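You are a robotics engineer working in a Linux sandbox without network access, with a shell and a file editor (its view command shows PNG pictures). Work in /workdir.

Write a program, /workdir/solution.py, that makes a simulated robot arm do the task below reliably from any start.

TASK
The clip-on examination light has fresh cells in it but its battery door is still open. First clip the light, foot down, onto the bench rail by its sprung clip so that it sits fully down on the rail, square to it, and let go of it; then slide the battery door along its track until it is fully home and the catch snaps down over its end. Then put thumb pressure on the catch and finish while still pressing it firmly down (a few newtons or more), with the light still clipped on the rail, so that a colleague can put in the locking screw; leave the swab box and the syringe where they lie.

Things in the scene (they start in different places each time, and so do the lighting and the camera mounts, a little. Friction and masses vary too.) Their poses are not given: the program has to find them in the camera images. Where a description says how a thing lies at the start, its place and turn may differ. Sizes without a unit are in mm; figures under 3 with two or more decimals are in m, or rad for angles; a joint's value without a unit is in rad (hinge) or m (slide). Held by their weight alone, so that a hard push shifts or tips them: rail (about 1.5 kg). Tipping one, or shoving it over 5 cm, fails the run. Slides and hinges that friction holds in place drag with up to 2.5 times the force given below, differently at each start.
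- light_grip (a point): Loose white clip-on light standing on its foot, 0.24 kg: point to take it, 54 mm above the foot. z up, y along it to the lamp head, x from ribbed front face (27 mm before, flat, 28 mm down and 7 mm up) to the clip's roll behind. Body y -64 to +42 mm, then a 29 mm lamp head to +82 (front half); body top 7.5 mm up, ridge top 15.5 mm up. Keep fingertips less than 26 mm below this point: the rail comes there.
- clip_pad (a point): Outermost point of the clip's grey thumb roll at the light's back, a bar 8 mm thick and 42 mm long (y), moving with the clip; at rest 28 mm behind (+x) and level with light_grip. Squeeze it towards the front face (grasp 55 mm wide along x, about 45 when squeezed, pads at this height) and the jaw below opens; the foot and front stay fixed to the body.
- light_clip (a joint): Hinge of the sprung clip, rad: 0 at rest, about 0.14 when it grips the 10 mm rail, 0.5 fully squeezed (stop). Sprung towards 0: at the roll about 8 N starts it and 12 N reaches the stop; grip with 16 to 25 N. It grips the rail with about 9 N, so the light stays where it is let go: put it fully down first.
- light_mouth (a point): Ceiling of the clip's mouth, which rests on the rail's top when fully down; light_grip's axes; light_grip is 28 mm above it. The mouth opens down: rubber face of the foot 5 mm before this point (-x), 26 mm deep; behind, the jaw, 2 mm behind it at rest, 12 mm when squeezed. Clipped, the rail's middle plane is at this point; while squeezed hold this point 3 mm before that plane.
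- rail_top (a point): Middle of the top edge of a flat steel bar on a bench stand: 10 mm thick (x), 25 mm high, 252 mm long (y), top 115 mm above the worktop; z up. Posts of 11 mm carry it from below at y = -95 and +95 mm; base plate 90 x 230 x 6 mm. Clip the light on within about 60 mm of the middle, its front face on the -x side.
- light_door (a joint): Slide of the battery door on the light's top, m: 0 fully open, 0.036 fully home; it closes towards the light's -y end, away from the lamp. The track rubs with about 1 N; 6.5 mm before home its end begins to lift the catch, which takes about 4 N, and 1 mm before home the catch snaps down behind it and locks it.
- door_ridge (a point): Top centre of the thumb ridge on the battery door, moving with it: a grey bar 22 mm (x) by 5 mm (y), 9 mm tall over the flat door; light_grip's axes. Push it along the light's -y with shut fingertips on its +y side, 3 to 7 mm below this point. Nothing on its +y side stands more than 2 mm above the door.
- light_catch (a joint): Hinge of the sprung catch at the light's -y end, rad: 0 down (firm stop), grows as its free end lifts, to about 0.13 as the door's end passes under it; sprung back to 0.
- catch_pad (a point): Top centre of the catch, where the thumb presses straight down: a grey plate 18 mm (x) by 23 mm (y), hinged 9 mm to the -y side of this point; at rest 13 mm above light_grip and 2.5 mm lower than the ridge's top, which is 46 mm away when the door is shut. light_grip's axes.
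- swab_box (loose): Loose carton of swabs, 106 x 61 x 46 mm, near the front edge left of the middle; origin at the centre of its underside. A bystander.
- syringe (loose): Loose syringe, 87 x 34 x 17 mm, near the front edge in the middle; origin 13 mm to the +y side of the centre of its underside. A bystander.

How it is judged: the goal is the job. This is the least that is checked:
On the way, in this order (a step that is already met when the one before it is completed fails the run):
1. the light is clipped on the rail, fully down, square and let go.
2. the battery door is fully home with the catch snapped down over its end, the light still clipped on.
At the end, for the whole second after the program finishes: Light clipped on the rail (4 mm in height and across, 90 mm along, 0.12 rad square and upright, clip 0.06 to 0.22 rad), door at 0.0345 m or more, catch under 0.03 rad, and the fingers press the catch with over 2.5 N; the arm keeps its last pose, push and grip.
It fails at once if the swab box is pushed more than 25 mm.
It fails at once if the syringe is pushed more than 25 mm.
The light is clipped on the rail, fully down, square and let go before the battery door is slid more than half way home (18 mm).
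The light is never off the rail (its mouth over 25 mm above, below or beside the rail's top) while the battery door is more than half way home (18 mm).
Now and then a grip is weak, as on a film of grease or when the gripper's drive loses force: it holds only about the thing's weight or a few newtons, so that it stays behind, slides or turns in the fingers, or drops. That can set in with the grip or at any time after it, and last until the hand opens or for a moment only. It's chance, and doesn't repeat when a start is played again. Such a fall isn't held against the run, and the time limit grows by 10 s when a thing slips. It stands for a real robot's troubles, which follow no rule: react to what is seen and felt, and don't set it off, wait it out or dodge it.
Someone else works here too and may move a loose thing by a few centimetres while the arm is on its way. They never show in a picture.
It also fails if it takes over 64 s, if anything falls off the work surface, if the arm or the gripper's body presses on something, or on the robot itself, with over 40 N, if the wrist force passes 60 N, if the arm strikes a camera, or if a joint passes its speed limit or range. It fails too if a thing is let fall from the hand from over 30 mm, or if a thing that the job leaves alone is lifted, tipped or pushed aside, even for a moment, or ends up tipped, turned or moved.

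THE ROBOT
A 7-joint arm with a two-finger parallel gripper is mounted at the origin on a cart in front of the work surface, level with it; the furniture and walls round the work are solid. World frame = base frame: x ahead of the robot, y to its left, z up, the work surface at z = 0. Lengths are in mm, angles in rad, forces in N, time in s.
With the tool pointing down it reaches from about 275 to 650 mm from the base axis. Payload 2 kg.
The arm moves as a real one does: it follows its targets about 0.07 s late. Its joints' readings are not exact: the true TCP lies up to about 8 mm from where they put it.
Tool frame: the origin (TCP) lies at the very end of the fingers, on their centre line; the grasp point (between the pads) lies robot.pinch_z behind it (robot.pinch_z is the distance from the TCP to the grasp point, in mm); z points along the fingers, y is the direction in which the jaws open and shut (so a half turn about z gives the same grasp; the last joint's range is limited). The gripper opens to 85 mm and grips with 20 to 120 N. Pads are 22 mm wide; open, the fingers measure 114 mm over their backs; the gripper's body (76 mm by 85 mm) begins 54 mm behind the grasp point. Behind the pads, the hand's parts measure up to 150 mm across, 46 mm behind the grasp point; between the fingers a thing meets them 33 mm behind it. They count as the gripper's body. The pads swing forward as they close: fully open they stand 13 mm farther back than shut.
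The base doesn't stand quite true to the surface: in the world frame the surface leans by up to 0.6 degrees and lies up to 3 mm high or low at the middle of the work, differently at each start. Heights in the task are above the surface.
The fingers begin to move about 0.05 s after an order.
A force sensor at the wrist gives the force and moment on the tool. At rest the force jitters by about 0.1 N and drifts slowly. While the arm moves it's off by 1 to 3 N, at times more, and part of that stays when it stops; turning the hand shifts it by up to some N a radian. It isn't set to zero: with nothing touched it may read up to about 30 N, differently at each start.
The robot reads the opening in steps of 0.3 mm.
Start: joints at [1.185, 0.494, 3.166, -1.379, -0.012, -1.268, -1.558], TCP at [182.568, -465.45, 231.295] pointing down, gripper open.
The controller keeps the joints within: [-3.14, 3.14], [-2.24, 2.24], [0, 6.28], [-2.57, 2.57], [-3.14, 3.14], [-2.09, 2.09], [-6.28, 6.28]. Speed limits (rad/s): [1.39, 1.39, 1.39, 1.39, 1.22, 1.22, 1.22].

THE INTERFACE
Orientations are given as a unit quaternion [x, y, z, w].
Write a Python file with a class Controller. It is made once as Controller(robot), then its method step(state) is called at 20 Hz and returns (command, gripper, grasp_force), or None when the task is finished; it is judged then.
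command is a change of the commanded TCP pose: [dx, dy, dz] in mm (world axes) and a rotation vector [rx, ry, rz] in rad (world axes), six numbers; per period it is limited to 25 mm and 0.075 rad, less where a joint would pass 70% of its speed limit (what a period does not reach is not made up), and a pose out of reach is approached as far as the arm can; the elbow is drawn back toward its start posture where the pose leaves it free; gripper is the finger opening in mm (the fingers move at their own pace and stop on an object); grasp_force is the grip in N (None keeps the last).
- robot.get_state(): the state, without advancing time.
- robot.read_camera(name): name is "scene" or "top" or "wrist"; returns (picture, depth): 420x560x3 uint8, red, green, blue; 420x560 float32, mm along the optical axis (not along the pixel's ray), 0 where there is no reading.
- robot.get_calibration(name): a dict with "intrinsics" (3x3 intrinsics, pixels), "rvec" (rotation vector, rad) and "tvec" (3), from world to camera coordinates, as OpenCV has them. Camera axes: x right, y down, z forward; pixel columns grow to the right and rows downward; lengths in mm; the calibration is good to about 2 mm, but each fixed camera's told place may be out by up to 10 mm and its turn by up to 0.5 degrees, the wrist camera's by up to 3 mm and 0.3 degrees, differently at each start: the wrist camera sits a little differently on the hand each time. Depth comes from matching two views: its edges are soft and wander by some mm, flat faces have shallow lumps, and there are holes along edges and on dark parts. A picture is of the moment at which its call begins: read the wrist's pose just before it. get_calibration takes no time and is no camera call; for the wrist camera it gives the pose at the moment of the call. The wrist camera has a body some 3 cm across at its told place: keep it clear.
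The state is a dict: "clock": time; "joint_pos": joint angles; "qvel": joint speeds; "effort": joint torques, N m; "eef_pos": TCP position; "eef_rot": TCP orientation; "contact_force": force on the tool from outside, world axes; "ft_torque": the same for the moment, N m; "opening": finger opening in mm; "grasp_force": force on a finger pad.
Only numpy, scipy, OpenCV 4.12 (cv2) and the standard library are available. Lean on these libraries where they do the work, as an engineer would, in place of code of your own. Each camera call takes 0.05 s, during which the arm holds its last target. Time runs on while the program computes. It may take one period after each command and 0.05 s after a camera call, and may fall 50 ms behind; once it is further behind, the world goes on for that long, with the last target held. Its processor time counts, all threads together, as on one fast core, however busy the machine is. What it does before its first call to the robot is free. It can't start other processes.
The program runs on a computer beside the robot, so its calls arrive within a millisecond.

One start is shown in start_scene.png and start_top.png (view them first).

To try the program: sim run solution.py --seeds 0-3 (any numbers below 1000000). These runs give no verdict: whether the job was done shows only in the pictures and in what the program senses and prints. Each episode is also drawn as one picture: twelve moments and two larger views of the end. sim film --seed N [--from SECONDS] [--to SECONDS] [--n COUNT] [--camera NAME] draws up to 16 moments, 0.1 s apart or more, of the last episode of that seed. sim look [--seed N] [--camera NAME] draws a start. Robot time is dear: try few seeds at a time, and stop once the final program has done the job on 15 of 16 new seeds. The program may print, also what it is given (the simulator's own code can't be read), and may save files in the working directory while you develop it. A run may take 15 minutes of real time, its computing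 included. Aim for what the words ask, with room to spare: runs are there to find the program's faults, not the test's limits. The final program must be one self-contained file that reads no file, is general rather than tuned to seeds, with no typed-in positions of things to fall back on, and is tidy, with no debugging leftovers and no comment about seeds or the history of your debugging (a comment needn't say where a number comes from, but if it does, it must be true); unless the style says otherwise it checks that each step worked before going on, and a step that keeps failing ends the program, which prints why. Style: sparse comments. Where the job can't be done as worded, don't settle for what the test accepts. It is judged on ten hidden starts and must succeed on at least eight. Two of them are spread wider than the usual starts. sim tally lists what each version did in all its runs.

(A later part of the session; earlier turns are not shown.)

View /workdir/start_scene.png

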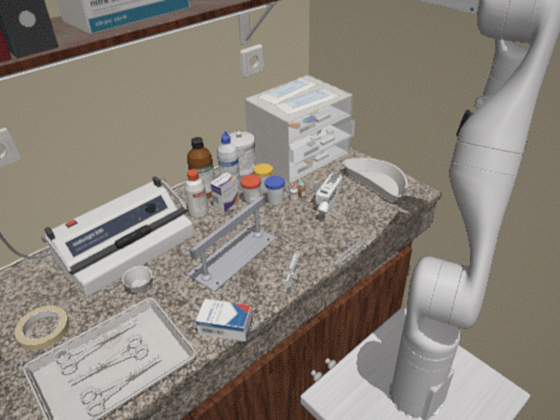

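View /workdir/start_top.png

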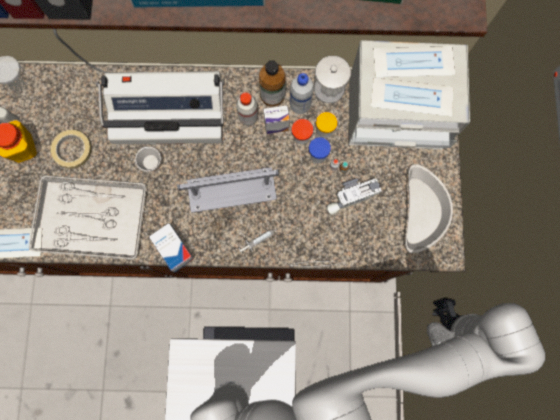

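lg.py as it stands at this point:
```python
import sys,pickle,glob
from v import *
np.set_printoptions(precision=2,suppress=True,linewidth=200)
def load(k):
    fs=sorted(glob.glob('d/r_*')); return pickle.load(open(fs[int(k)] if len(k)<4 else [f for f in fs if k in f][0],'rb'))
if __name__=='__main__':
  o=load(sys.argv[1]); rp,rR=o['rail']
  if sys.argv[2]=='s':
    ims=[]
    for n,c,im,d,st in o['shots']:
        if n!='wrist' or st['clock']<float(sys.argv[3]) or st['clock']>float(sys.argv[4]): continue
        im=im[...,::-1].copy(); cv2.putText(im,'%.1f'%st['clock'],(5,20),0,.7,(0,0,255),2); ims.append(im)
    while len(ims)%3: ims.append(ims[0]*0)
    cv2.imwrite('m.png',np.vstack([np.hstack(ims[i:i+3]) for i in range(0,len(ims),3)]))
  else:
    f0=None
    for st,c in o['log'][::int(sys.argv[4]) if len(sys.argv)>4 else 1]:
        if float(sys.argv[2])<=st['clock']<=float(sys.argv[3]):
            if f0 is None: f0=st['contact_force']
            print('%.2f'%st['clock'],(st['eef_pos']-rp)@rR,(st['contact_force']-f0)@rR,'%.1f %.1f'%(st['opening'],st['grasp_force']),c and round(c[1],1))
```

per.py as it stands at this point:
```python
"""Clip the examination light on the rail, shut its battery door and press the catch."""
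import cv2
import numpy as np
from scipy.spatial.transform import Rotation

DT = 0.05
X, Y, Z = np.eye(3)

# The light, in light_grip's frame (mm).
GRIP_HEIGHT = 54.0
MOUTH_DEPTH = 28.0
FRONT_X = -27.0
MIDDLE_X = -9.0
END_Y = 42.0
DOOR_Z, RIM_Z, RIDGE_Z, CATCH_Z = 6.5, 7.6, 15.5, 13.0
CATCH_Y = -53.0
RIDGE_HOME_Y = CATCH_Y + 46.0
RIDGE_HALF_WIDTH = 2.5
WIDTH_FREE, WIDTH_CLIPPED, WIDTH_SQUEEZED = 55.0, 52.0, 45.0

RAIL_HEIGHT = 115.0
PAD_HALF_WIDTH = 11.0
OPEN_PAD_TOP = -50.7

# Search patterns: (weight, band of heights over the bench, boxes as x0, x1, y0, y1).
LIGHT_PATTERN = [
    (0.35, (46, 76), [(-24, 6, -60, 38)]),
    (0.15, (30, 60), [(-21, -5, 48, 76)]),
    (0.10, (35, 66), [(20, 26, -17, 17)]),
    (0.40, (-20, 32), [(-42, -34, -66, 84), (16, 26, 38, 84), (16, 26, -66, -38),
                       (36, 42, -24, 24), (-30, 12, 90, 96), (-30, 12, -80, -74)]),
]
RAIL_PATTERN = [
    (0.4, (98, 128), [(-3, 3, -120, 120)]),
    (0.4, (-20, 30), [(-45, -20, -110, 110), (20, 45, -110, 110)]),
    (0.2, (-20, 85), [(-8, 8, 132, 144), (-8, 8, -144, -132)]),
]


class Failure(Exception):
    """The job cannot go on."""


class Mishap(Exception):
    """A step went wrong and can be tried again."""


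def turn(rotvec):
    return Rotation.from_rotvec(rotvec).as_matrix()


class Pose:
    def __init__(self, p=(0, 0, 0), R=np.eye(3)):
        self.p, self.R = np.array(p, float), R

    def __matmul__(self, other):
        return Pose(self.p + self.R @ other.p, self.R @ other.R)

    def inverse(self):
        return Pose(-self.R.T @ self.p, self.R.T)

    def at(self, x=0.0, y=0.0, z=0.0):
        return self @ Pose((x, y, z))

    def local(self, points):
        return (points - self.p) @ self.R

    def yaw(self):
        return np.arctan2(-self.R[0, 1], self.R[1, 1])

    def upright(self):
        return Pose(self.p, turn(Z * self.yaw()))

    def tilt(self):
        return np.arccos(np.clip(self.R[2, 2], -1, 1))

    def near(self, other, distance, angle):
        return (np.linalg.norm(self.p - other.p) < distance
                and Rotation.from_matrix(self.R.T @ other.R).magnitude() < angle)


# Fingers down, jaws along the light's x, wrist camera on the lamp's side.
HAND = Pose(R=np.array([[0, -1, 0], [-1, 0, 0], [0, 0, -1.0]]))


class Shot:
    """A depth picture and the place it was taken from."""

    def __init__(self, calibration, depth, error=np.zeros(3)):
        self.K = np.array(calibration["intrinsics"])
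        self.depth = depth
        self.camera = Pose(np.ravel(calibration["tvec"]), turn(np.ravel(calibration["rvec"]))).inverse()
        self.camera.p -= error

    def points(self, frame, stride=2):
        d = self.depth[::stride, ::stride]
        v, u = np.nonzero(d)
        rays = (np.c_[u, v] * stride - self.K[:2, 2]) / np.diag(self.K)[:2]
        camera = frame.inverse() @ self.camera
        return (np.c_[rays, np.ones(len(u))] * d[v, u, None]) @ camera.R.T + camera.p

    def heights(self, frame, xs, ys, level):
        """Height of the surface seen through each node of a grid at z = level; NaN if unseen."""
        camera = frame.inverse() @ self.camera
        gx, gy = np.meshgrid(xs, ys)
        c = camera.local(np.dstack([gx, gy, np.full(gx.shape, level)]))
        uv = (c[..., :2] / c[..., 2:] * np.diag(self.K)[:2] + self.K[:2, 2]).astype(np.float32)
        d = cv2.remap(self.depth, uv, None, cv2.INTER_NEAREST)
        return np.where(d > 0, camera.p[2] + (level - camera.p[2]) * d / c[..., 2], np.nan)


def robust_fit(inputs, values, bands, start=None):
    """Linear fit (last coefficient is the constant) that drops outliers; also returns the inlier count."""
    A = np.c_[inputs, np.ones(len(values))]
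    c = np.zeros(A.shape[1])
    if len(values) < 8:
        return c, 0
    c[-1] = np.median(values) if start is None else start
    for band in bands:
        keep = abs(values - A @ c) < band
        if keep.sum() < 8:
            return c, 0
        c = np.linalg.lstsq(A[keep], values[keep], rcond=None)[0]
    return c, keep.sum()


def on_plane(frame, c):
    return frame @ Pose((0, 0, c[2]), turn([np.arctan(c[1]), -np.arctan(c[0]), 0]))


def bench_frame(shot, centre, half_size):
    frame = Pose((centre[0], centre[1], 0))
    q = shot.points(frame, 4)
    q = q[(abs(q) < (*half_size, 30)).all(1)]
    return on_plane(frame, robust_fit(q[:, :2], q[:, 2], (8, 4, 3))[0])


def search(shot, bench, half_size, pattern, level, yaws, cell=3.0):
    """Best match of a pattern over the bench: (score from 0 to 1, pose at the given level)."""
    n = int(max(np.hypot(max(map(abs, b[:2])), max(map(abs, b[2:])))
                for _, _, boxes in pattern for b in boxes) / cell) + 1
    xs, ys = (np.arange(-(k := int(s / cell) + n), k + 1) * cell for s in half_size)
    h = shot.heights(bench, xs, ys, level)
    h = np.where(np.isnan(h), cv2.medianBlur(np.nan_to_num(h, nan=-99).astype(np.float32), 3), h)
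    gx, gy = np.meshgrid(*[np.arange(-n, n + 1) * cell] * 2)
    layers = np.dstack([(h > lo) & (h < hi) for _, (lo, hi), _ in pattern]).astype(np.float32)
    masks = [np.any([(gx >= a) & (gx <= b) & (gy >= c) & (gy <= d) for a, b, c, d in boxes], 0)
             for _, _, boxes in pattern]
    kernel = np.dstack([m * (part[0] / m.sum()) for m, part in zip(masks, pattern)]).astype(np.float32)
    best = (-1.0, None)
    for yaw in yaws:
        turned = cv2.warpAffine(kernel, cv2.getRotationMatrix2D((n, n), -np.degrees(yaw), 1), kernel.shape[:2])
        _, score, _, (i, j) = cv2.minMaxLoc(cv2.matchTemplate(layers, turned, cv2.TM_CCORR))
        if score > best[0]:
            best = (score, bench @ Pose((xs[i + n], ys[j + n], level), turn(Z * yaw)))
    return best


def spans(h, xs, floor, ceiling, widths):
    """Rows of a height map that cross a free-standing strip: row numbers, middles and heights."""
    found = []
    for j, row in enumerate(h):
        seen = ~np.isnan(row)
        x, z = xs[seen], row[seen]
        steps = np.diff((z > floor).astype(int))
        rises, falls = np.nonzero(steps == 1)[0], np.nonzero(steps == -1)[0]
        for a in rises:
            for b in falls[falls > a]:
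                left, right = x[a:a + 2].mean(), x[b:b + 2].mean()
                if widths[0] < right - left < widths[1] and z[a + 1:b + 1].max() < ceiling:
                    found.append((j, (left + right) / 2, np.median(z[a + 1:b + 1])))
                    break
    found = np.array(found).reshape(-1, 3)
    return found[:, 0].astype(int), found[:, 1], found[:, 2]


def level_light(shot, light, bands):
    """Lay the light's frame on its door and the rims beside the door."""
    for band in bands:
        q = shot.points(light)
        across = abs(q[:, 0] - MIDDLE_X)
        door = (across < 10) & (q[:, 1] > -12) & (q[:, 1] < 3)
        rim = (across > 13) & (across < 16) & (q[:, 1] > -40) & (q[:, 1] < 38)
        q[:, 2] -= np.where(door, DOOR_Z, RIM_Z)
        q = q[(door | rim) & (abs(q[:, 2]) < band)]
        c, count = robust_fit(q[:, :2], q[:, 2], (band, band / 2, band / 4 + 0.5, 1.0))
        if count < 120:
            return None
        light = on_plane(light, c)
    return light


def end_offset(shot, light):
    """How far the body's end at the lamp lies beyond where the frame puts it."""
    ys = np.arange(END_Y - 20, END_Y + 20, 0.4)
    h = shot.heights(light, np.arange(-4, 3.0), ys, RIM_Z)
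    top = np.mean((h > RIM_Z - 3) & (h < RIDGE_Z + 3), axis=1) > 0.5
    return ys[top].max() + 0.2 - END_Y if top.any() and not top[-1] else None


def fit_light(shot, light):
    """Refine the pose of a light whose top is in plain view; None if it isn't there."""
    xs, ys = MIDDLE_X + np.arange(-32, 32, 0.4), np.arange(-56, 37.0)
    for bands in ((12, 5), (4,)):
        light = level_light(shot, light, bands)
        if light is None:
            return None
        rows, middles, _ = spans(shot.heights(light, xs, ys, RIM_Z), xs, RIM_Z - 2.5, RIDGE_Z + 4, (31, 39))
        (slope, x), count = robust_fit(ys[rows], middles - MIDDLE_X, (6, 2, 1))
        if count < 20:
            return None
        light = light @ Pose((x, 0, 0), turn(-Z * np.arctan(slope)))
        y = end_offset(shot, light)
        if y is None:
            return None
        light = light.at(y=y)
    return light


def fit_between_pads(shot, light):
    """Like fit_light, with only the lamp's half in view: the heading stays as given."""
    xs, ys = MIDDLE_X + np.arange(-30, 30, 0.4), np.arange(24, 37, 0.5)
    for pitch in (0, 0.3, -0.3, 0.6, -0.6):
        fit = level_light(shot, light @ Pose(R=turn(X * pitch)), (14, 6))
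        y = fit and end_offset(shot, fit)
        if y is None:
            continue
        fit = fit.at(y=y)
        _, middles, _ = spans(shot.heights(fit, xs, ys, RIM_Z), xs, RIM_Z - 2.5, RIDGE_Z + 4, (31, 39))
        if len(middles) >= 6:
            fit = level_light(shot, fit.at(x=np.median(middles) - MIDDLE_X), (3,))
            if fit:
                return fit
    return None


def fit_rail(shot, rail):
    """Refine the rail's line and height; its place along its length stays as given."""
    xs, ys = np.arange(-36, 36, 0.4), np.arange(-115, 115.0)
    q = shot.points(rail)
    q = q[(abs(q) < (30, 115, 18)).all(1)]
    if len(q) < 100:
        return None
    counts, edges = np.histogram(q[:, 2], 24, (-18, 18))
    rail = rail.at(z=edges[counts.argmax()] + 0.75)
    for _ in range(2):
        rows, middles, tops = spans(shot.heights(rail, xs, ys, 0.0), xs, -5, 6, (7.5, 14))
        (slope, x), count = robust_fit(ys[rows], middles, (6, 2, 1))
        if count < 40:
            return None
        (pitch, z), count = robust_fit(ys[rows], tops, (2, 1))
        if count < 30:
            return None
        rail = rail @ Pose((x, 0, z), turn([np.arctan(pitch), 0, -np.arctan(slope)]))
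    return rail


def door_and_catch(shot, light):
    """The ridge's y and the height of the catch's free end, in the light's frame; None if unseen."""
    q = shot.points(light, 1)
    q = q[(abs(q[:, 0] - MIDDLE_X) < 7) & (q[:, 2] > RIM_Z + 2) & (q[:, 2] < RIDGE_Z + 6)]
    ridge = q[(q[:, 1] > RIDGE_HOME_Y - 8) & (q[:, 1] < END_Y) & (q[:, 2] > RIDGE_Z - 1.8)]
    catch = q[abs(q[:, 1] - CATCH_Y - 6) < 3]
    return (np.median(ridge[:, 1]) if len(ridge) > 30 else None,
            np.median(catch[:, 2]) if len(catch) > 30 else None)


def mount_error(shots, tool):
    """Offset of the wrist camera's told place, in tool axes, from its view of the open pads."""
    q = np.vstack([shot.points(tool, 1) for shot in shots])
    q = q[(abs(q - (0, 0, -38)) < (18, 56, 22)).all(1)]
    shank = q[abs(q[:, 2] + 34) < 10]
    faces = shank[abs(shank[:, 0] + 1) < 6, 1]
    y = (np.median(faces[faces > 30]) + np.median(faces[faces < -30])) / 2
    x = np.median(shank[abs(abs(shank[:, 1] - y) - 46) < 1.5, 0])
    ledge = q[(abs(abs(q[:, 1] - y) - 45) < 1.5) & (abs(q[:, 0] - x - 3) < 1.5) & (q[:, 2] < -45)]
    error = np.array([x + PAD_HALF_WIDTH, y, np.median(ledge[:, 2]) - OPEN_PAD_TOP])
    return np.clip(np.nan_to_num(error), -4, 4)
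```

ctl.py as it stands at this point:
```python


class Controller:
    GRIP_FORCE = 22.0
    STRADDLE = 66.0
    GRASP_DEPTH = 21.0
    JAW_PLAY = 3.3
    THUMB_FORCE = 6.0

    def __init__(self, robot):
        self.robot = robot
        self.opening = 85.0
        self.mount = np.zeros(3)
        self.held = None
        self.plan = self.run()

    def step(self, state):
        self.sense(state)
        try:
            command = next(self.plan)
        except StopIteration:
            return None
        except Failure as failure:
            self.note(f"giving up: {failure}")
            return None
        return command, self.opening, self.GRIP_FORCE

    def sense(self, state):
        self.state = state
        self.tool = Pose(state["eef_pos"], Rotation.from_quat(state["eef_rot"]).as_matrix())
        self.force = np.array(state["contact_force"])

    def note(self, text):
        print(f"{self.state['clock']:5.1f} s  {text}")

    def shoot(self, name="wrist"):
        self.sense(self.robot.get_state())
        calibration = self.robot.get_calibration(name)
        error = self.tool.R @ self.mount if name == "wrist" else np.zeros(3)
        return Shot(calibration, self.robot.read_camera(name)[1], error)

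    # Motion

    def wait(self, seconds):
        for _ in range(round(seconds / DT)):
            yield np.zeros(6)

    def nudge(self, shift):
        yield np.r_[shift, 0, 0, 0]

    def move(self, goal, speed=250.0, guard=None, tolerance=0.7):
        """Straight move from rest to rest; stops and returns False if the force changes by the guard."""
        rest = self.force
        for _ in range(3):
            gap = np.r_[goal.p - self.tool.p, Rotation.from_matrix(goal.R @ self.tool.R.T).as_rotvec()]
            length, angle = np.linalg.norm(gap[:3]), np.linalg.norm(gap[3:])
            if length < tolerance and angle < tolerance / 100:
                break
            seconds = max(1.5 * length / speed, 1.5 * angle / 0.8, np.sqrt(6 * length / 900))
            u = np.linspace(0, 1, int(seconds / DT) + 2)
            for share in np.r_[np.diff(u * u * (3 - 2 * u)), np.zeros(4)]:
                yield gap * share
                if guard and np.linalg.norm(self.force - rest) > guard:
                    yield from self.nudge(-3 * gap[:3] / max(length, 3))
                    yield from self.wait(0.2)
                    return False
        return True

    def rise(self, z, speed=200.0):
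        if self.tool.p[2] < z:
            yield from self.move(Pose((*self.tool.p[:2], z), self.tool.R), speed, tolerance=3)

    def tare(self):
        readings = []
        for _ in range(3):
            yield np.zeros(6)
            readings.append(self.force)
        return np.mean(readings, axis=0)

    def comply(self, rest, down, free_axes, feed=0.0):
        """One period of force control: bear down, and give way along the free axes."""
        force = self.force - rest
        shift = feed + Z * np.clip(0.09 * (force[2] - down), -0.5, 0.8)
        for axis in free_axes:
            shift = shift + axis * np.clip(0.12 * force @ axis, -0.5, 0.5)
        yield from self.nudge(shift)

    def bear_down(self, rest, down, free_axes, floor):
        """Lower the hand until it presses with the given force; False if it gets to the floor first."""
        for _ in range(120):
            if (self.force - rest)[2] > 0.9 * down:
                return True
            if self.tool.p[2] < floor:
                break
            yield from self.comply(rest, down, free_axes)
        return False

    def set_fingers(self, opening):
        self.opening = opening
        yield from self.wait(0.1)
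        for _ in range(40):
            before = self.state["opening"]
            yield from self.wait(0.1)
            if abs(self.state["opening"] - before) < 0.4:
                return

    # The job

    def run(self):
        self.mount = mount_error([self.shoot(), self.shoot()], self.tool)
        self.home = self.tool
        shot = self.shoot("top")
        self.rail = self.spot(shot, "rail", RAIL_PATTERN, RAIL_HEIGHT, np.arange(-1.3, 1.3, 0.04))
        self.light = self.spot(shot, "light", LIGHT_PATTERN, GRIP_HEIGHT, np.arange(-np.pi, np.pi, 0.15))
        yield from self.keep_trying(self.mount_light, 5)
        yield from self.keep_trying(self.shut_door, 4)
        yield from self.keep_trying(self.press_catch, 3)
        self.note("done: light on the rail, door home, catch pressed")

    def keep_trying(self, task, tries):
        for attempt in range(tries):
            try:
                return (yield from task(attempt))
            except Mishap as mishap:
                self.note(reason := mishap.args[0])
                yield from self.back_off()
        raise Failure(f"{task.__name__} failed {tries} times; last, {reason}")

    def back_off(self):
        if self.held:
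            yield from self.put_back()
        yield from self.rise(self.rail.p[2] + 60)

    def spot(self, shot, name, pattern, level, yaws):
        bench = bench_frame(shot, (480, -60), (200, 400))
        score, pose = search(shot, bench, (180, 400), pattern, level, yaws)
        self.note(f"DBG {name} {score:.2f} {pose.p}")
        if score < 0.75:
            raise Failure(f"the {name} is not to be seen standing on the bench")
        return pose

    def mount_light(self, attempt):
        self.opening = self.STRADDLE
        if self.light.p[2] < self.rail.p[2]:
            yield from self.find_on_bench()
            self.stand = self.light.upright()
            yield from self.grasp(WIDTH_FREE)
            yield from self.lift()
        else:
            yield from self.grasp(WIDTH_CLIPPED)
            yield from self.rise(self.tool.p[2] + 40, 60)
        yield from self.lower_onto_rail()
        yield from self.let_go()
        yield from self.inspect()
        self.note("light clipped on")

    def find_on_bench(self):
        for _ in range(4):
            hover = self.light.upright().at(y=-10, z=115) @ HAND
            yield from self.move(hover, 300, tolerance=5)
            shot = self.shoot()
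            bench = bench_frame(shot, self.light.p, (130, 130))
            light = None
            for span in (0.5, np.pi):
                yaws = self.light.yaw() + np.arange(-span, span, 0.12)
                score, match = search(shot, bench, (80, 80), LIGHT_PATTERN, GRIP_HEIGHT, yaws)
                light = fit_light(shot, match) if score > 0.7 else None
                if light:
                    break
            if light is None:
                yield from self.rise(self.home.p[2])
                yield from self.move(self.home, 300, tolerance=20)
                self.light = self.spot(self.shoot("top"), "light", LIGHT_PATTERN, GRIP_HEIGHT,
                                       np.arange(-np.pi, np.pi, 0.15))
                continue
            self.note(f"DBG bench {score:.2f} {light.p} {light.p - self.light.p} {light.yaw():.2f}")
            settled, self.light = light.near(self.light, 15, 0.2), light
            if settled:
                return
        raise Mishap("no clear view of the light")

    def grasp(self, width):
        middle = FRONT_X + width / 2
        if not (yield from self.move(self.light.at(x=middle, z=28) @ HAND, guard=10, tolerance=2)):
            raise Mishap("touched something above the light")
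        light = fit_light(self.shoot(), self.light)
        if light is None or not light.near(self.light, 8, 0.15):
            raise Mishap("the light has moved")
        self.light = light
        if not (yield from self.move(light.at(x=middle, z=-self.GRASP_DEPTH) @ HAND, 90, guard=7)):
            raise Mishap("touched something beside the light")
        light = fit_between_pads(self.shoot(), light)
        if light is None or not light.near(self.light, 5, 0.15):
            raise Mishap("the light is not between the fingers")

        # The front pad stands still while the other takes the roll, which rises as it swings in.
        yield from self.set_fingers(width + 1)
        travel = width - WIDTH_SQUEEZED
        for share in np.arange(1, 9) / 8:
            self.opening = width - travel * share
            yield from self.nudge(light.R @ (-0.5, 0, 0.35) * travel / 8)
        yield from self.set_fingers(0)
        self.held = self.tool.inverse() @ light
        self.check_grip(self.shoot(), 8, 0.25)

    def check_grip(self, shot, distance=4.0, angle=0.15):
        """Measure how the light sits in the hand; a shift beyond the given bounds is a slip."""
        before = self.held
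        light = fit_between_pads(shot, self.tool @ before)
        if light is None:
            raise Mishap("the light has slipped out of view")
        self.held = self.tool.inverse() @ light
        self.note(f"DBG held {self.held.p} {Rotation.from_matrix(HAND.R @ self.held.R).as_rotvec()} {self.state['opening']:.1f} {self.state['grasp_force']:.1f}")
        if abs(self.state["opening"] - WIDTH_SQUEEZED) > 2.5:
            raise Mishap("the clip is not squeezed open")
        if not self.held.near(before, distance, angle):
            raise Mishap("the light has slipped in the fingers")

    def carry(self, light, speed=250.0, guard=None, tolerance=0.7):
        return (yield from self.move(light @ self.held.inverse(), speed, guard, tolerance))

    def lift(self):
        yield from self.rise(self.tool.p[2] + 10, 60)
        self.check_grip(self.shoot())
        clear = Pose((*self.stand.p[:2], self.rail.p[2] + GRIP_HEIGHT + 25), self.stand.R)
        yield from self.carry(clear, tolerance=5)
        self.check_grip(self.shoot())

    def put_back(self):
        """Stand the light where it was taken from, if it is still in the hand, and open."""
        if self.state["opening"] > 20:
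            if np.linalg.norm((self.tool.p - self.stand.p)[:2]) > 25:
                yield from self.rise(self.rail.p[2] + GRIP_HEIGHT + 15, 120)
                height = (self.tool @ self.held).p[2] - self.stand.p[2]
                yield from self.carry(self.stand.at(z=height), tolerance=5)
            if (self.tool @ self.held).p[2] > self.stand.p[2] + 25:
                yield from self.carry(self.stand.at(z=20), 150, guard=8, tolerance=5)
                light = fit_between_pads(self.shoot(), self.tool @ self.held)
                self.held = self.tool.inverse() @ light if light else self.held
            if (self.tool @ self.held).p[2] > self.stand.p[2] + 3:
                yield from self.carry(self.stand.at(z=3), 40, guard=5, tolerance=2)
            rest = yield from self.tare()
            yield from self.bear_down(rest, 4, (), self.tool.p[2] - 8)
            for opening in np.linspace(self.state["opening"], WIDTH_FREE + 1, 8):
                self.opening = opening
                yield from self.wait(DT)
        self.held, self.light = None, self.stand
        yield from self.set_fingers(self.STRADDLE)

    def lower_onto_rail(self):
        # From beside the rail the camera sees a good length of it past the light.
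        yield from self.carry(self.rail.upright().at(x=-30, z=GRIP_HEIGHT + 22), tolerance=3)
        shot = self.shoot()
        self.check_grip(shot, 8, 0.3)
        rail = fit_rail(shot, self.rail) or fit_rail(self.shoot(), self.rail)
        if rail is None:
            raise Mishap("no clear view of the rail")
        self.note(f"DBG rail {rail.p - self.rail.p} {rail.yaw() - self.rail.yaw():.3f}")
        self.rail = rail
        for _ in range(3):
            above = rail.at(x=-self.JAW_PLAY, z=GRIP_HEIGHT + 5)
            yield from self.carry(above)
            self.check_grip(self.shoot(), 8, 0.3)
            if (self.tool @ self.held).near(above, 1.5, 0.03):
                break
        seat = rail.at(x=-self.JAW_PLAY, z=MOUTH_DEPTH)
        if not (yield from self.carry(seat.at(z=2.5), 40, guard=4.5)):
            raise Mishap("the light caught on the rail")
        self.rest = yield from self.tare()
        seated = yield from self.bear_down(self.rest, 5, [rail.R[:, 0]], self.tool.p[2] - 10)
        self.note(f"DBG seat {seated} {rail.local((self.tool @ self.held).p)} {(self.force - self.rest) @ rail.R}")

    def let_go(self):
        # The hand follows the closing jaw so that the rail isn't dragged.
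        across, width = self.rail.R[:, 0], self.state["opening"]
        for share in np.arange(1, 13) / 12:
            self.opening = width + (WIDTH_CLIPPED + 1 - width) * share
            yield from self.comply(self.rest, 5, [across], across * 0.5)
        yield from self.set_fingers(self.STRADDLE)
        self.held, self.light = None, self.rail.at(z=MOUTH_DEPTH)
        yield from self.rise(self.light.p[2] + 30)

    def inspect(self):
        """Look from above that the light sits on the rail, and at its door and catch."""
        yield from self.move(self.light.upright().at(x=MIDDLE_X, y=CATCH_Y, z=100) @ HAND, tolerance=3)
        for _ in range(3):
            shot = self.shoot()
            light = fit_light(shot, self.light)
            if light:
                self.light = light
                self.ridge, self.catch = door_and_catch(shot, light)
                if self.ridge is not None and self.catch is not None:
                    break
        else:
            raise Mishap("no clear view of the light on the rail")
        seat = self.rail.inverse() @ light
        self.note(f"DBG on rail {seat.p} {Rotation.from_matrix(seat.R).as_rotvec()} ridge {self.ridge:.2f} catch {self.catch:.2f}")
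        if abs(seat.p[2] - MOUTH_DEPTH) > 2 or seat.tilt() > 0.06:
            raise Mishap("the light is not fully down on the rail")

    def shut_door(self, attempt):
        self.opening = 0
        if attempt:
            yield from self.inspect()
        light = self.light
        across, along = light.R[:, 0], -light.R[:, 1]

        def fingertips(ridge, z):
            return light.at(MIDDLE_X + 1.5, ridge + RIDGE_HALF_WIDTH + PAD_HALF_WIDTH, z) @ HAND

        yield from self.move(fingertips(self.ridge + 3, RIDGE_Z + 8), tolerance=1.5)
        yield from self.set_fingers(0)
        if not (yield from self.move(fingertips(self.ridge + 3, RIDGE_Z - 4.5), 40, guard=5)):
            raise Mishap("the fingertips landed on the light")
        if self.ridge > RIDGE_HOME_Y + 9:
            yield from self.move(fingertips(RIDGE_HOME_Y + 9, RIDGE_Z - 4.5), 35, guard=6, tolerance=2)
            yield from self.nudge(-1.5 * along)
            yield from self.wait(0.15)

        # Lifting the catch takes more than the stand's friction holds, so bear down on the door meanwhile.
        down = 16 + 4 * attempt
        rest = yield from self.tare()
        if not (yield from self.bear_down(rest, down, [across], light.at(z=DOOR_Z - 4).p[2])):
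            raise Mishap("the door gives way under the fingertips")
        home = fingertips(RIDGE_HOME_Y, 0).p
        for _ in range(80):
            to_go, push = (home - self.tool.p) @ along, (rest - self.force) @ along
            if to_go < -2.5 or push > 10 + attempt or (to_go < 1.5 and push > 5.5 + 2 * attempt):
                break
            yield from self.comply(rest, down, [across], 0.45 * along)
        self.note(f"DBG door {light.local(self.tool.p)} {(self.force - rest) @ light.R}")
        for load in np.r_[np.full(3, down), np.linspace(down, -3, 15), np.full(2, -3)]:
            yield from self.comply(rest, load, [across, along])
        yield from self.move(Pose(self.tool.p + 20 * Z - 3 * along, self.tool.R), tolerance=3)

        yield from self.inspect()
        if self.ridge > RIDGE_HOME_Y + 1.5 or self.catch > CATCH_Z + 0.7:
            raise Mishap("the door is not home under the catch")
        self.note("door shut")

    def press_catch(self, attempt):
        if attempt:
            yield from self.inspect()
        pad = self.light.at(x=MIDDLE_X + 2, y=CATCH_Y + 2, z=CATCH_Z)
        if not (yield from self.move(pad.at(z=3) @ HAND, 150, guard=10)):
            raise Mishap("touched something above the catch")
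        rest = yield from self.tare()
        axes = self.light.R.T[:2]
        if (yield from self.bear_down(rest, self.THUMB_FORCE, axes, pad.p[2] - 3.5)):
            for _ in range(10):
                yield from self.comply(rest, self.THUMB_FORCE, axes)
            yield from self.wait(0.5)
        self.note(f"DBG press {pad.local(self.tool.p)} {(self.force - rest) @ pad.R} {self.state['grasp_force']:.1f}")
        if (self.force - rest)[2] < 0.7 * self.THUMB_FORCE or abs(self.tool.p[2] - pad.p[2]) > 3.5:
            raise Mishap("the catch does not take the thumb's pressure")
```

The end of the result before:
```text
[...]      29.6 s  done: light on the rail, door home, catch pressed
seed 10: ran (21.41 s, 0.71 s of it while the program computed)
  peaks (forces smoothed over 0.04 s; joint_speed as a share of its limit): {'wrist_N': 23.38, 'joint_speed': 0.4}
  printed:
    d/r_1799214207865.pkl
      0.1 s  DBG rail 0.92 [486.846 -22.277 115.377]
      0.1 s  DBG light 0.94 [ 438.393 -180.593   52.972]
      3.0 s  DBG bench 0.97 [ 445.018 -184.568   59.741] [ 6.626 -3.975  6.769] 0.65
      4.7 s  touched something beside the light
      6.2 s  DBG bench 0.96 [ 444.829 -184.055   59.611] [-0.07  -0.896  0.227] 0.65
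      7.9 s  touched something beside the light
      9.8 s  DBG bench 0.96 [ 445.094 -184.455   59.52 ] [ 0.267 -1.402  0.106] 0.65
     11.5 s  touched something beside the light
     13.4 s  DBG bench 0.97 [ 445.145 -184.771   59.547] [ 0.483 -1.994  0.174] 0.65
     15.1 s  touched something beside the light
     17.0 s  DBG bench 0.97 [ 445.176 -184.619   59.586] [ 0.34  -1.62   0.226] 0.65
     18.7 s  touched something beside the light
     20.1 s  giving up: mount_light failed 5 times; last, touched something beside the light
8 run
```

```bash
cd /workdir; python3 lg.py 207865 s 1 9; python3 lg.py 207865 3.6 4.8; sim film --seed 10 --from 4 --to 4.7 --n 4 --camera scene
```

View /workdir/m.png

```text
3.61 [  -5.08 -168.41   -3.56] [0. 0. 0.] 66.0 0.0 66.0
3.66 [  -5.22 -168.18  -10.59] [0.18 0.09 0.74] 66.0 0.0 66.0
3.71 [  -5.36 -167.97  -16.69] [0.04 0.34 1.38] 66.0 0.0 66.0
3.76 [  -5.5  -167.8   -21.56] [1.29 0.08 1.55] 66.0 0.0 66.0
3.81 [  -5.64 -167.67  -24.93] [0.26 0.1  0.13] 66.0 0.0 66.0
3.86 [  -5.73 -167.59  -26.54] [-0.13 -0.15  0.07] 66.0 0.0 66.0
3.91 [  -5.64 -167.59  -26.86] [-0.18  0.21  0.44] 66.0 0.0 66.0
3.96 [  -5.51 -167.61  -26.69] [-0.06  0.52  0.66] 66.0 0.0 66.0
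4.01 [  -5.36 -167.65  -26.45] [-0.08  0.6   0.79] 66.0 0.0 66.0
4.11 [  -5.19 -167.69  -26.22] [-0.03  0.49  0.61] 66.0 0.0 66.0
4.16 [  -5.09 -167.7   -26.51] [-0.14  0.45  1.27] 66.0 0.0 66.0
4.21 [  -5.03 -167.69  -27.54] [-0.43  0.62  1.17] 66.0 0.0 66.0
4.26 [  -4.91 -167.68  -29.43] [-0.59  0.62  1.57] 66.0 0.0 66.0
4.31 [  -4.81 -167.63  -32.  ] [-0.76  0.6   1.43] 66.0 0.0 66.0
4.36 [  -4.75 -167.57  -35.22] [-0.41 -0.19  0.47] 66.0 0.0 66.0
4.41 [  -4.67 -167.49  -38.77] [-7.61  0.2  25.87] 66.0 0.0 66.0
4.46 [  -3.12 -167.56  -39.16] [-2.46 -0.57 18.64] 66.0 0.0 66.0
4.51 [  -2.78 -167.55  -38.75] [ 0.87 -0.09  4.84] 66.0 0.0 66.0
4.56 [  -2.88 -167.56  -38.61] [-0.17  0.05  7.  ] 66.0 0.0 66.0
4.61 [  -2.92 -167.57  -38.53] [-0.44  0.12  7.74] 66.0 0.0 66.0
4.66 [  -2.94 -167.57  -38.49] [-0.8   0.11  7.96] 66.0 0.0 66.0
4.71 [  -2.96 -167.58  -38.4 ] [0.15 0.1  5.77] 66.0 0.0 66.0
4.76 [  -3.2  -167.56  -38.02] [0.15 0.34 0.09] 66.0 0.0 66.0
picture: /workdir/pics/part_0_10.png
```

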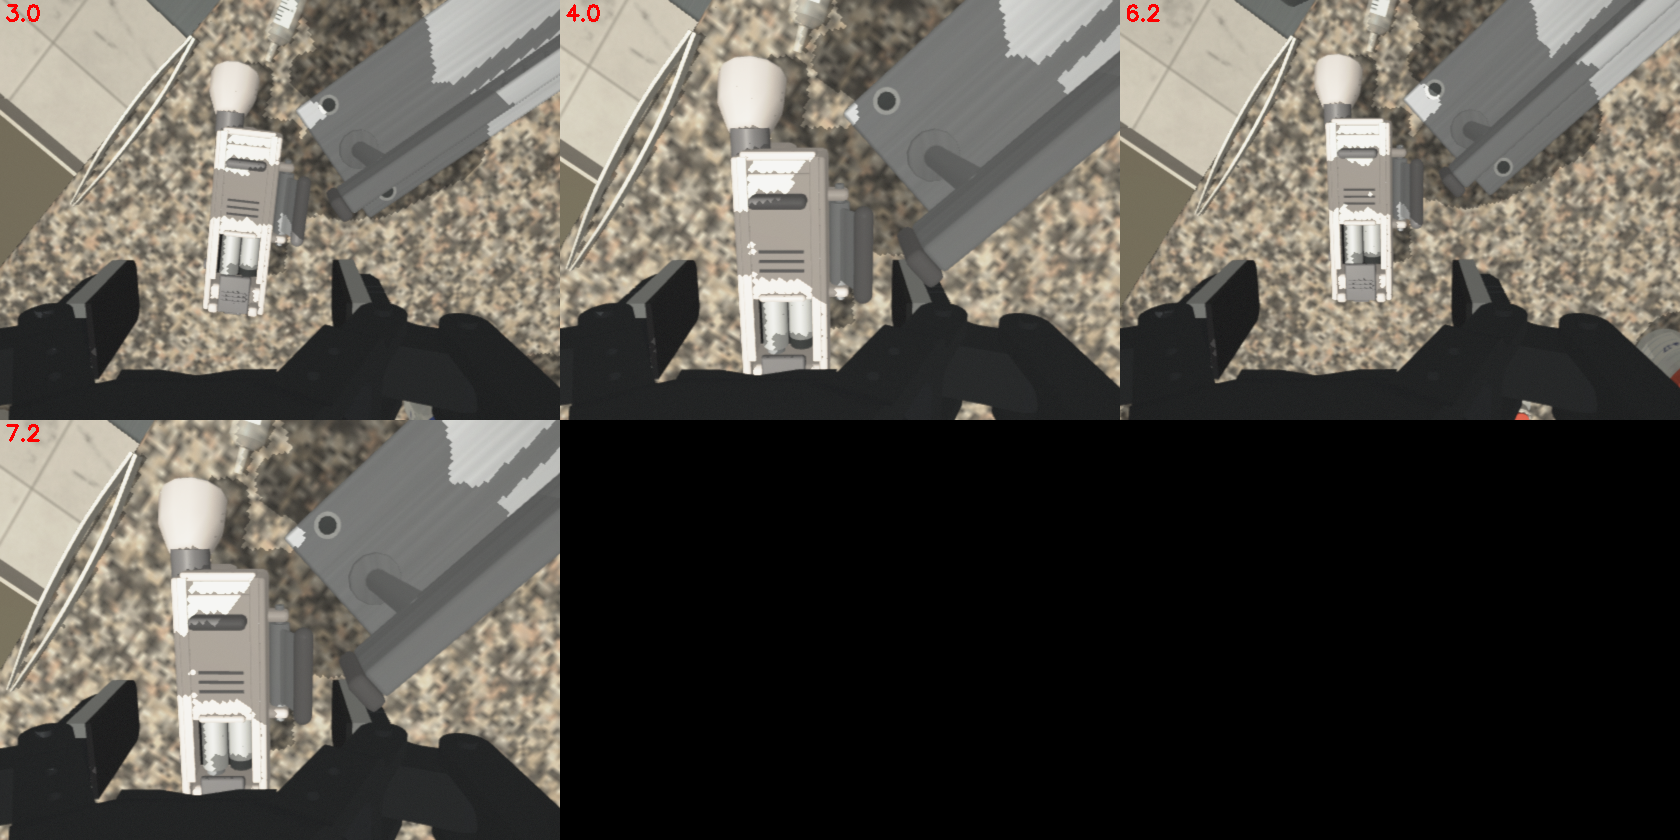

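```bash
cd /workdir; for s in $(seq 12 71); do sim look --seed $s --camera top; done | awk '{print $2}' > l.txt; python3 -c "
import cv2,numpy as np
a=[cv2.imread(f.strip())[120:290,130:430].copy() for f in open('l.txt')]
for i,m in enumerate(a): cv2.putText(m,str(i+12),(3,18),0,.6,(0,0,255),2)
cv2.imwrite('m.png',np.vstack([np.hstack(a[i:i+6]) for i in range(0,60,6)]))"
```

View /workdir/m.png

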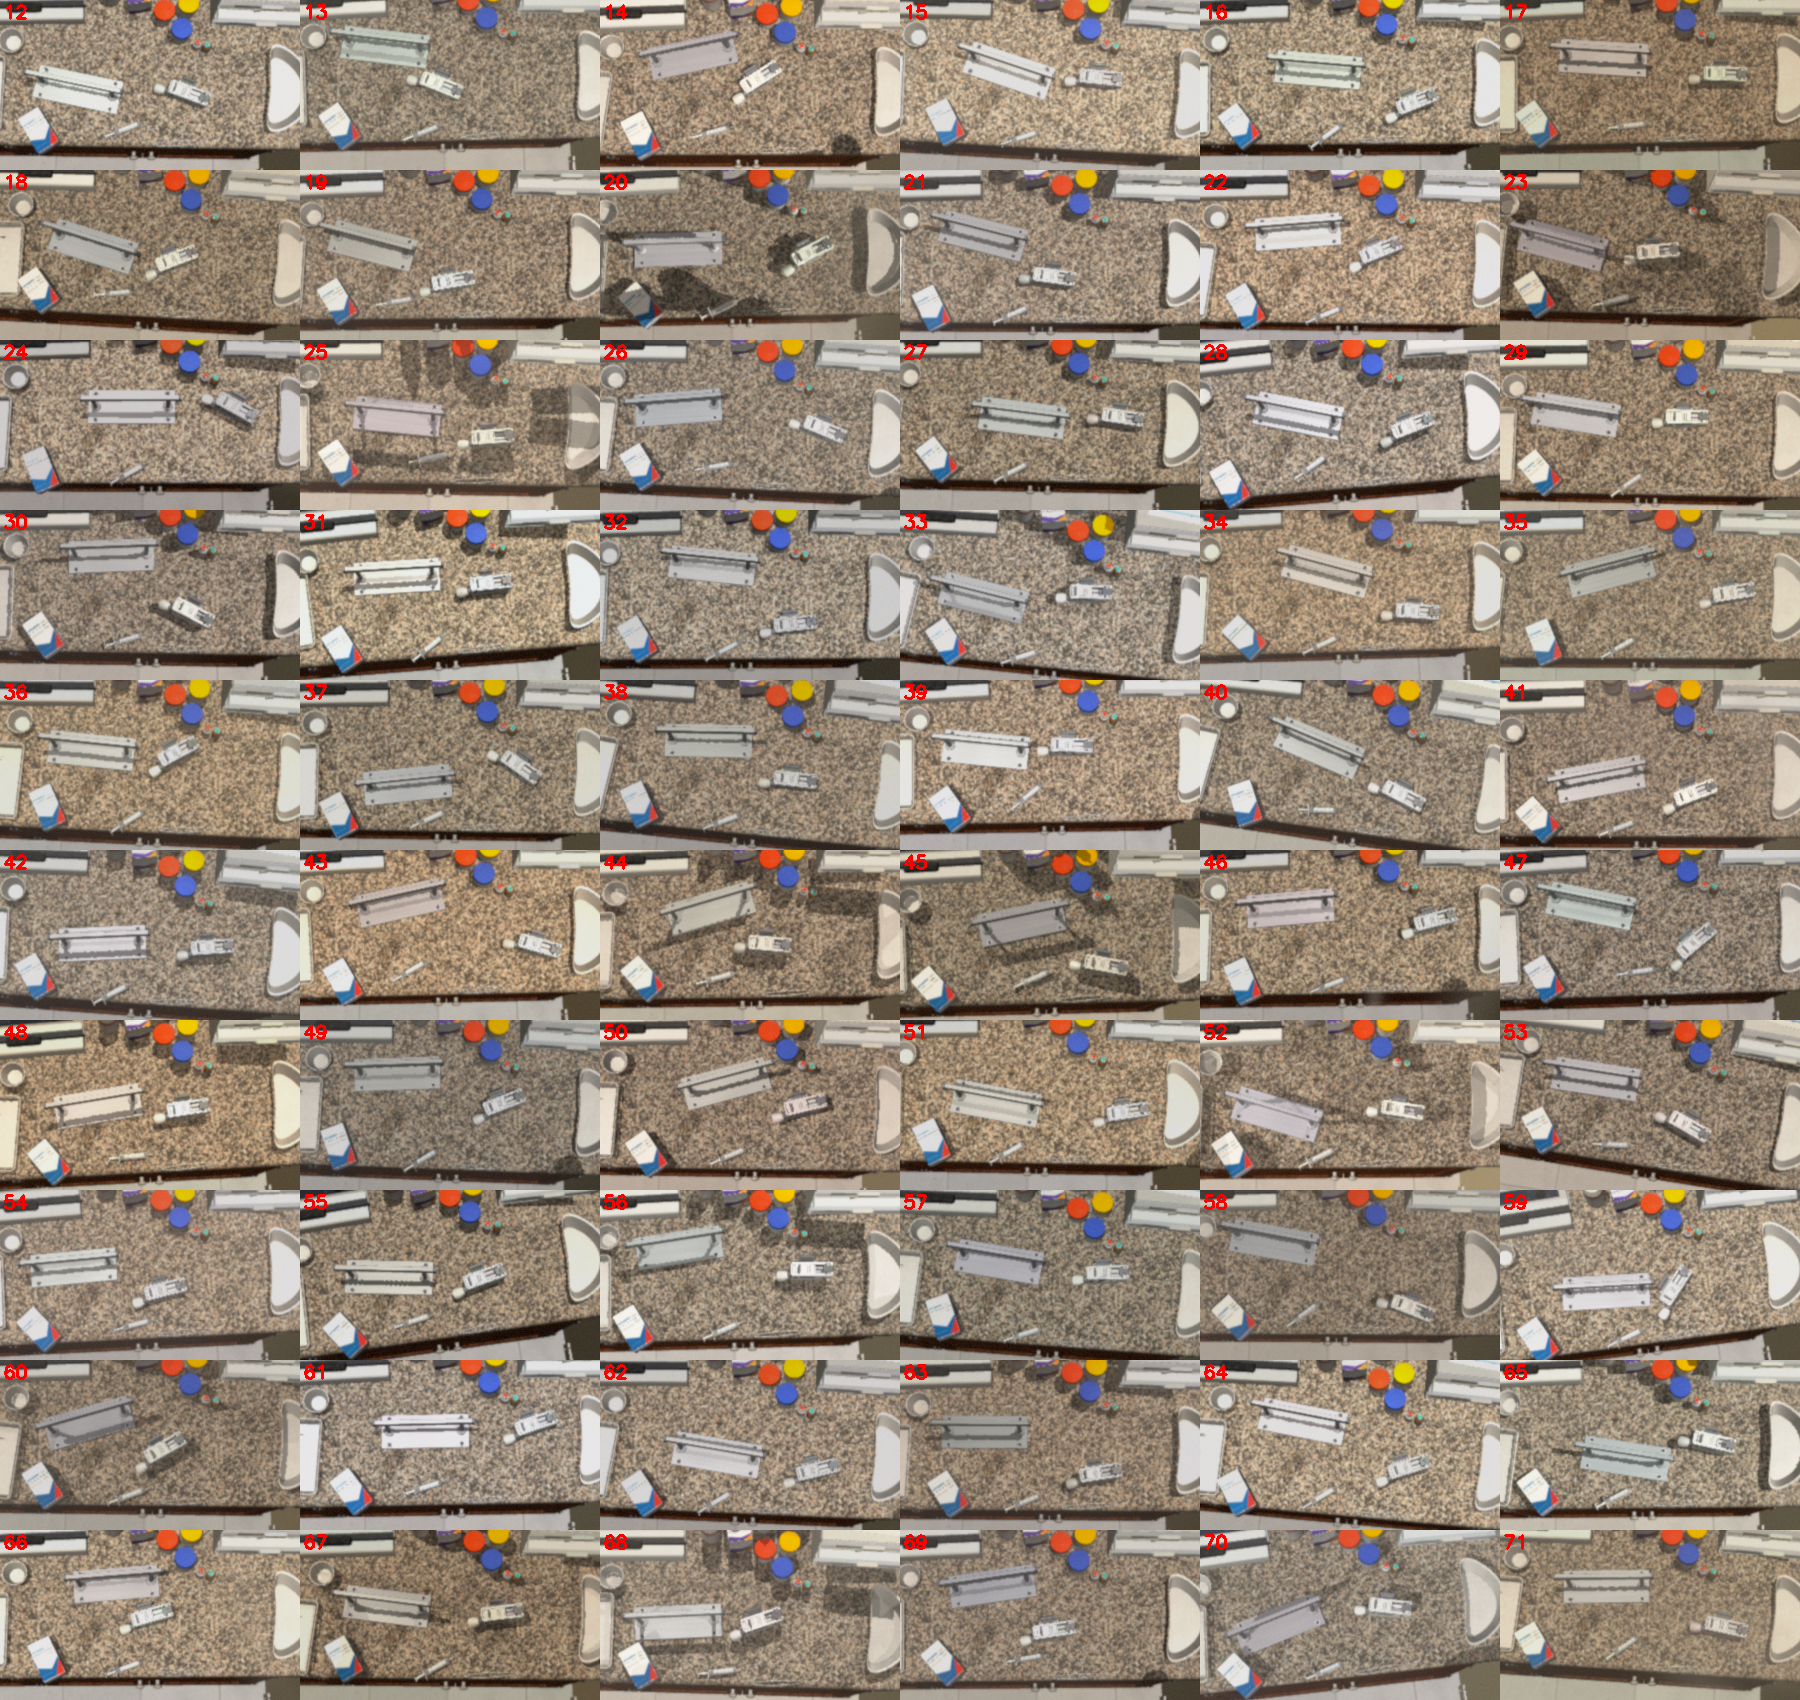

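```bash
cd /workdir; python3 - <<'E'
s=open('per.py').read()
s=s.replace('''# Search patterns''','''# The hand as boxes that reach back from a given distance behind the TCP: (half x, half y, distance).
# The fingers' half y is counted from the pad's face.
FINGER_BOXES = [(11, 9, 2), (11, 15, 14), (14, 19, 32), (16, 25, 42), (20, 33, 52), (20, 42, 60)]
BODY_BOXES = [(38, 43, 70), (85, 45, 125)]

# Search patterns''')
s=s.replace('''def mount_error(''','''def surroundings(shot, light, tool):
    """Points on the things that stand round the light, in its frame."""
    solid = copy.copy(shot)
    spread = cv2.morphologyEx(shot.depth, cv2.MORPH_GRADIENT, np.ones((3, 3), np.uint8))
    solid.depth = np.where(spread < 10, shot.depth, 0)
    q = solid.points(light, 1)
    q = q[(q[:, 2] > 15 - GRIP_HEIGHT) & (abs(q[:, :2]) < 170).all(1)]
    own = (abs(q - (0, 8, -20)) < (33, 79, 42)).all(1)
    hand = (abs((light.inverse() @ tool).local(q) + 80 * Z) < (50, 90, 85)).all(1)
    cells, counts = np.unique(np.round(q[~own & ~hand] / 3), axis=0, return_counts=True)
    return 3 * cells[counts > 2]


def clearance(points, drop, tool, opening):
    """Least distance from the hand to the points and to what lies up to drop below them."""
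    q = tool.local(np.vstack([points - d * Z for d in np.arange(0, drop + 1, 8)]))
    q = np.c_[abs(q[:, :2]), -q[:, 2]]
    boxes = [(x, y + opening / 2, d) for x, y, d in FINGER_BOXES] + BODY_BOXES
    return min(np.linalg.norm(np.maximum((q - box) * (1, 1, -1), 0), axis=1).min(initial=99) for box in boxes)


def mount_error(''')
s=s.replace("import cv2\n","import copy\n\nimport cv2\n",1)
open('per.py','w').write(s)

s=open('ctl.py').read()
s=s.replace('''    def tare(self):''','''    def withdraw(self, z):
        """Back out along the fingers up to the given height."""
        if self.tool.p[2] < z:
            yield from self.move(self.tool.at(z=(z - self.tool.p[2]) / self.tool.R[2, 2]), 200, tolerance=3)

    def tare(self):''')
s=s.replace("        yield from self.rise(self.rail.p[2] + 60)","        yield from self.withdraw(self.rail.p[2] + 60)")
s=s.replace("yield from self.rise(self.light.p[2] + 30)","yield from self.withdraw(self.light.p[2] + 30)")
s=s.replace('''            yield from self.find_on_bench()
            self.stand = self.light.upright()
            yield from self.grasp(WIDTH_FREE)
''','''            shot = yield from self.find_on_bench()
            self.stand = self.light.upright()
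            yield from self.grasp(WIDTH_FREE, self.choose_hold(shot))
''')
s=s.replace("self.grasp(WIDTH_CLIPPED)","self.grasp(WIDTH_CLIPPED, Pose())")
s=s.replace("at(y=-10, z=115) @ HAND","at(y=-22, z=155) @ HAND")
s=s.replace('''light.near(self.light, 15, 0.2), light
            if settled:
                return
''','''light.near(self.light, 20, 0.3), light
            if settled:
                return shot
''')
s=s.replace('''    def grasp(self, width):
        middle = FRONT_X + width / 2
        if not (yield from self.move(self.light.at(x=middle, z=28) @ HAND, guard=10, tolerance=2)):
            raise Mishap("touched something above the light")
''','''    def choose_hold(self, shot):
        """The most upright hold along the roll that keeps the hand clear going in and lifting out."""
        points = surroundings(shot, self.light, self.tool)
        options = []
        for lean in (0, 0.2, -0.2, 0.35, -0.35, 0.5, 0.62):
            for y in (0, -7, 6, -13):
                hold = Pose((0, y, 0), turn(X * lean))
                going_in = hold.at(x=FRONT_X + WIDTH_FREE / 2, z=-self.GRASP_DEPTH) @ HAND
                lifting = hold.at(x=FRONT_X + WIDTH_SQUEEZED / 2, z=4 - self.GRASP_DEPTH) @ HAND
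                room = clearance(points, 25, going_in, self.STRADDLE)
                if room > 0:
                    room = min(room, clearance(points, 100, lifting, WIDTH_SQUEEZED) + 3)
                if room >= 7:
                    self.note(f"DBG hold {lean} {y} {room:.1f}")
                    return hold
                options.append((room, hold))
        room, hold = max(options, key=lambda option: option[0])
        self.note(f"DBG hold best {hold.p} {hold.tilt():.2f} {room:.1f}")
        if room == 0:
            raise Mishap("no room for the fingers round the light")
        return hold

    def grasp(self, width, hold):
        hold = hold.at(x=FRONT_X + width / 2)
        yield from self.move(self.light @ hold.at(z=90) @ HAND, tolerance=4)
        if not (yield from self.move(self.light @ hold.at(z=32) @ HAND, 120, guard=8, tolerance=2)):
            raise Mishap("touched something above the light")
''')
s=s.replace("self.move(light.at(x=middle, z=-self.GRASP_DEPTH) @ HAND, 90, guard=7)","self.move(light @ hold.at(z=-self.GRASP_DEPTH) @ HAND, 70, guard=7)")
open('ctl.py','w').write(s)
E
cat > sh.sh <<'E'
grep -v 'drawn' o.txt | awk '/DBG held/{if(h++ && !v)next} /^seed/{h=0} {print}' v=$1
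E
cat per.py ctl.py dbg.py > dev.py; (sim run dev.py --seeds 10;sim run dev.py --seeds 59;sim run dev.py --seeds 24; sim run dev.py --seeds 0) > o.txt; sh sh.sh
```

```text
seed 10: ran (31.42 s, 0.78 s of it while the program computed)
  peaks (forces smoothed over 0.04 s; joint_speed as a share of its limit): {'wrist_N': 16.82, 'joint_speed': 0.7}
  printed:
    d/r_1799214574015.pkl
      0.1 s  DBG rail 0.92 [486.846 -22.277 115.377]
      0.1 s  DBG light 0.94 [ 438.393 -180.593   52.972]
      3.1 s  DBG bench 0.97 [ 445.021 -185.172   59.639] [ 6.628 -4.579  6.666] 0.65
      3.1 s  DBG hold 0.5 -7 9.2
      7.6 s  DBG held [ -5.035  -4.933 -13.151] [-0.492  0.087 -0.022] 45.4 23.2
     11.3 s  DBG rail [ 5.318 -1.241  5.403] 0.020
     14.5 s  DBG seat True [-3.259  0.179 27.931] [-0.24  -0.309  4.523]
     17.3 s  DBG on rail [ 0.189 -0.    28.419] [ 0.005 -0.016  0.   ] ridge 24.08 catch 12.90
     17.3 s  light clipped on
     23.9 s  DBG door [-7.969  7.064  5.72 ] [ 0.104  5.656 15.838]
     26.5 s  DBG on rail [ 0.217 -0.    28.383] [ 0.007 -0.014 -0.002] ridge -6.83 catch 12.96
     26.5 s  door shut
     30.1 s  DBG press [ 0.088  0.017 -0.118] [-0.218 -0.081  5.915] 3.0
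     30.1 s  done: light on the rail, door home, catch pressed
1 run
seed 59: ran (35.38 s, 0.68 s of it while the program computed)
  peaks (forces smoothed over 0.04 s; joint_speed as a share of its limit): {'wrist_N': 16.68, 'joint_speed': 0.71}; upsets: ['light was moved 15 mm at 3.3 s']
  printed:
    d/r_1799214620760.pkl
      0.1 s  DBG rail 0.93 [477.503 -26.133 118.144]
      0.1 s  DBG light 0.94 [ 459.239 -197.588   58.515]
      3.0 s  DBG bench 0.96 [ 471.709 -187.959   60.556] [12.47   9.63   2.041] 0.88
      3.0 s  DBG hold 0.35 -13 12.1
      4.9 s  the light has moved
      7.2 s  DBG bench 0.98 [ 468.867 -202.312   60.664] [ -2.842 -14.353   0.108] 0.89
      7.2 s  DBG hold 0.2 -7 9.9
     11.5 s  DBG held [ -6.985  -5.031 -14.65 ] [-0.197  0.086 -0.009] 45.1 23.3
     15.3 s  DBG rail [ 9.402 -0.551  1.841] -0.001
     18.6 s  DBG seat True [-3.239  0.028 27.98 ] [-0.217 -0.029  4.816]
     21.2 s  DBG on rail [ 0.211 -1.2   28.256] [ 0.    -0.016 -0.001] ridge 27.68 catch 12.88
     21.2 s  light clipped on
     27.9 s  DBG door [-8.003  7.517  5.369] [ 0.079  5.504 15.898]
     30.5 s  DBG on rail [ 0.064 -1.2   28.231] [ 0.002 -0.019  0.001] ridge -6.83 catch 13.00
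     30.5 s  door shut
     34.1 s  DBG press [ 0.    -0.009 -0.531] [-0.06   0.077  5.982] 2.8
     34.1 s  done: light on the rail, door home, catch pressed
1 run
seed 24: ran (32.71 s, 0.71 s of it while the program computed)
  peaks (forces smoothed over 0.04 s; joint_speed as a share of its limit): {'wrist_N': 17.05, 'joint_speed': 0.7}; upsets: ['light was moved 35 mm at 2.1 s']
  printed:
    d/r_1799214667965.pkl
      0.1 s  DBG rail 0.89 [524.56  -46.357 112.527]
      0.1 s  DBG light 0.97 [ 521.799 -312.62    48.375]
      3.7 s  DBG bench 0.97 [ 508.718 -342.067   58.048] [-13.082 -29.448   9.674] -0.51
      4.4 s  DBG bench 0.98 [ 507.716 -343.015   58.137] [-1.002 -0.947  0.089] -0.50
      4.4 s  DBG hold 0 0 61.0
      8.7 s  DBG held [ -0.355  -4.938 -15.952] [ 0.002  0.096 -0.   ] 45.4 22.4
     12.5 s  DBG rail [14.41  -0.398  8.941] 0.040
     15.9 s  DBG seat True [-3.29  -0.018 27.978] [-0.375 -0.052  4.656]
     18.6 s  DBG on rail [-0.505 -1.6   27.981] [-0.001 -0.011 -0.004] ridge 20.70 catch 12.81
     18.6 s  light clipped on
     25.1 s  DBG door [-8.061  6.215  5.648] [-0.049  5.559 16.197]
     27.8 s  DBG on rail [-0.448 -2.    27.915] [-0.003 -0.011 -0.004] ridge -6.92 catch 12.84
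     27.8 s  door shut
     31.4 s  DBG press [ 0.117 -0.068 -0.159] [ 0.007 -0.16   5.794] 2.9
     31.4 s  done: light on the rail, door home, catch pressed
1 run
seed 0: ran (32.35 s, 0.7 s of it while the program computed)
  peaks (forces smoothed over 0.04 s; joint_speed as a share of its limit): {'wrist_N': 16.85, 'joint_speed': 0.7}
  printed:
    d/r_1799214719302.pkl
      0.1 s  DBG rail 0.90 [546.006  83.128 121.756]
      0.1 s  DBG light 0.95 [453.003 -87.407  59.471]
      3.4 s  DBG bench 0.97 [455.436 -85.985  61.129] [2.434 1.422 1.658] 0.71
      3.4 s  DBG hold 0.5 -13 9.4
      8.0 s  DBG held [-10.308  -4.796 -10.266] [-0.498  0.087 -0.022] 45.1 23.3
     11.8 s  DBG rail [-1.646  0.497  2.076] 0.024
     15.1 s  DBG seat True [-3.116  0.385 27.715] [-0.311 -0.97   4.665]
     18.0 s  DBG on rail [-0.368  0.4   27.972] [ 0.007 -0.004  0.001] ridge 22.17 catch 12.85
     18.0 s  light clipped on
     24.8 s  DBG door [-7.724  6.761  5.336] [ 0.226  5.965 15.531]
     27.4 s  DBG on rail [-0.356  0.4   27.916] [ 0.009 -0.003  0.002] ridge -7.11 catch 12.97
     27.4 s  door shut
     31.1 s  DBG press [ 0.045 -0.112 -0.324] [-0.233  0.09   5.839] 2.9
     31.1 s  done: light on the rail, door home, catch pressed
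1 run
```

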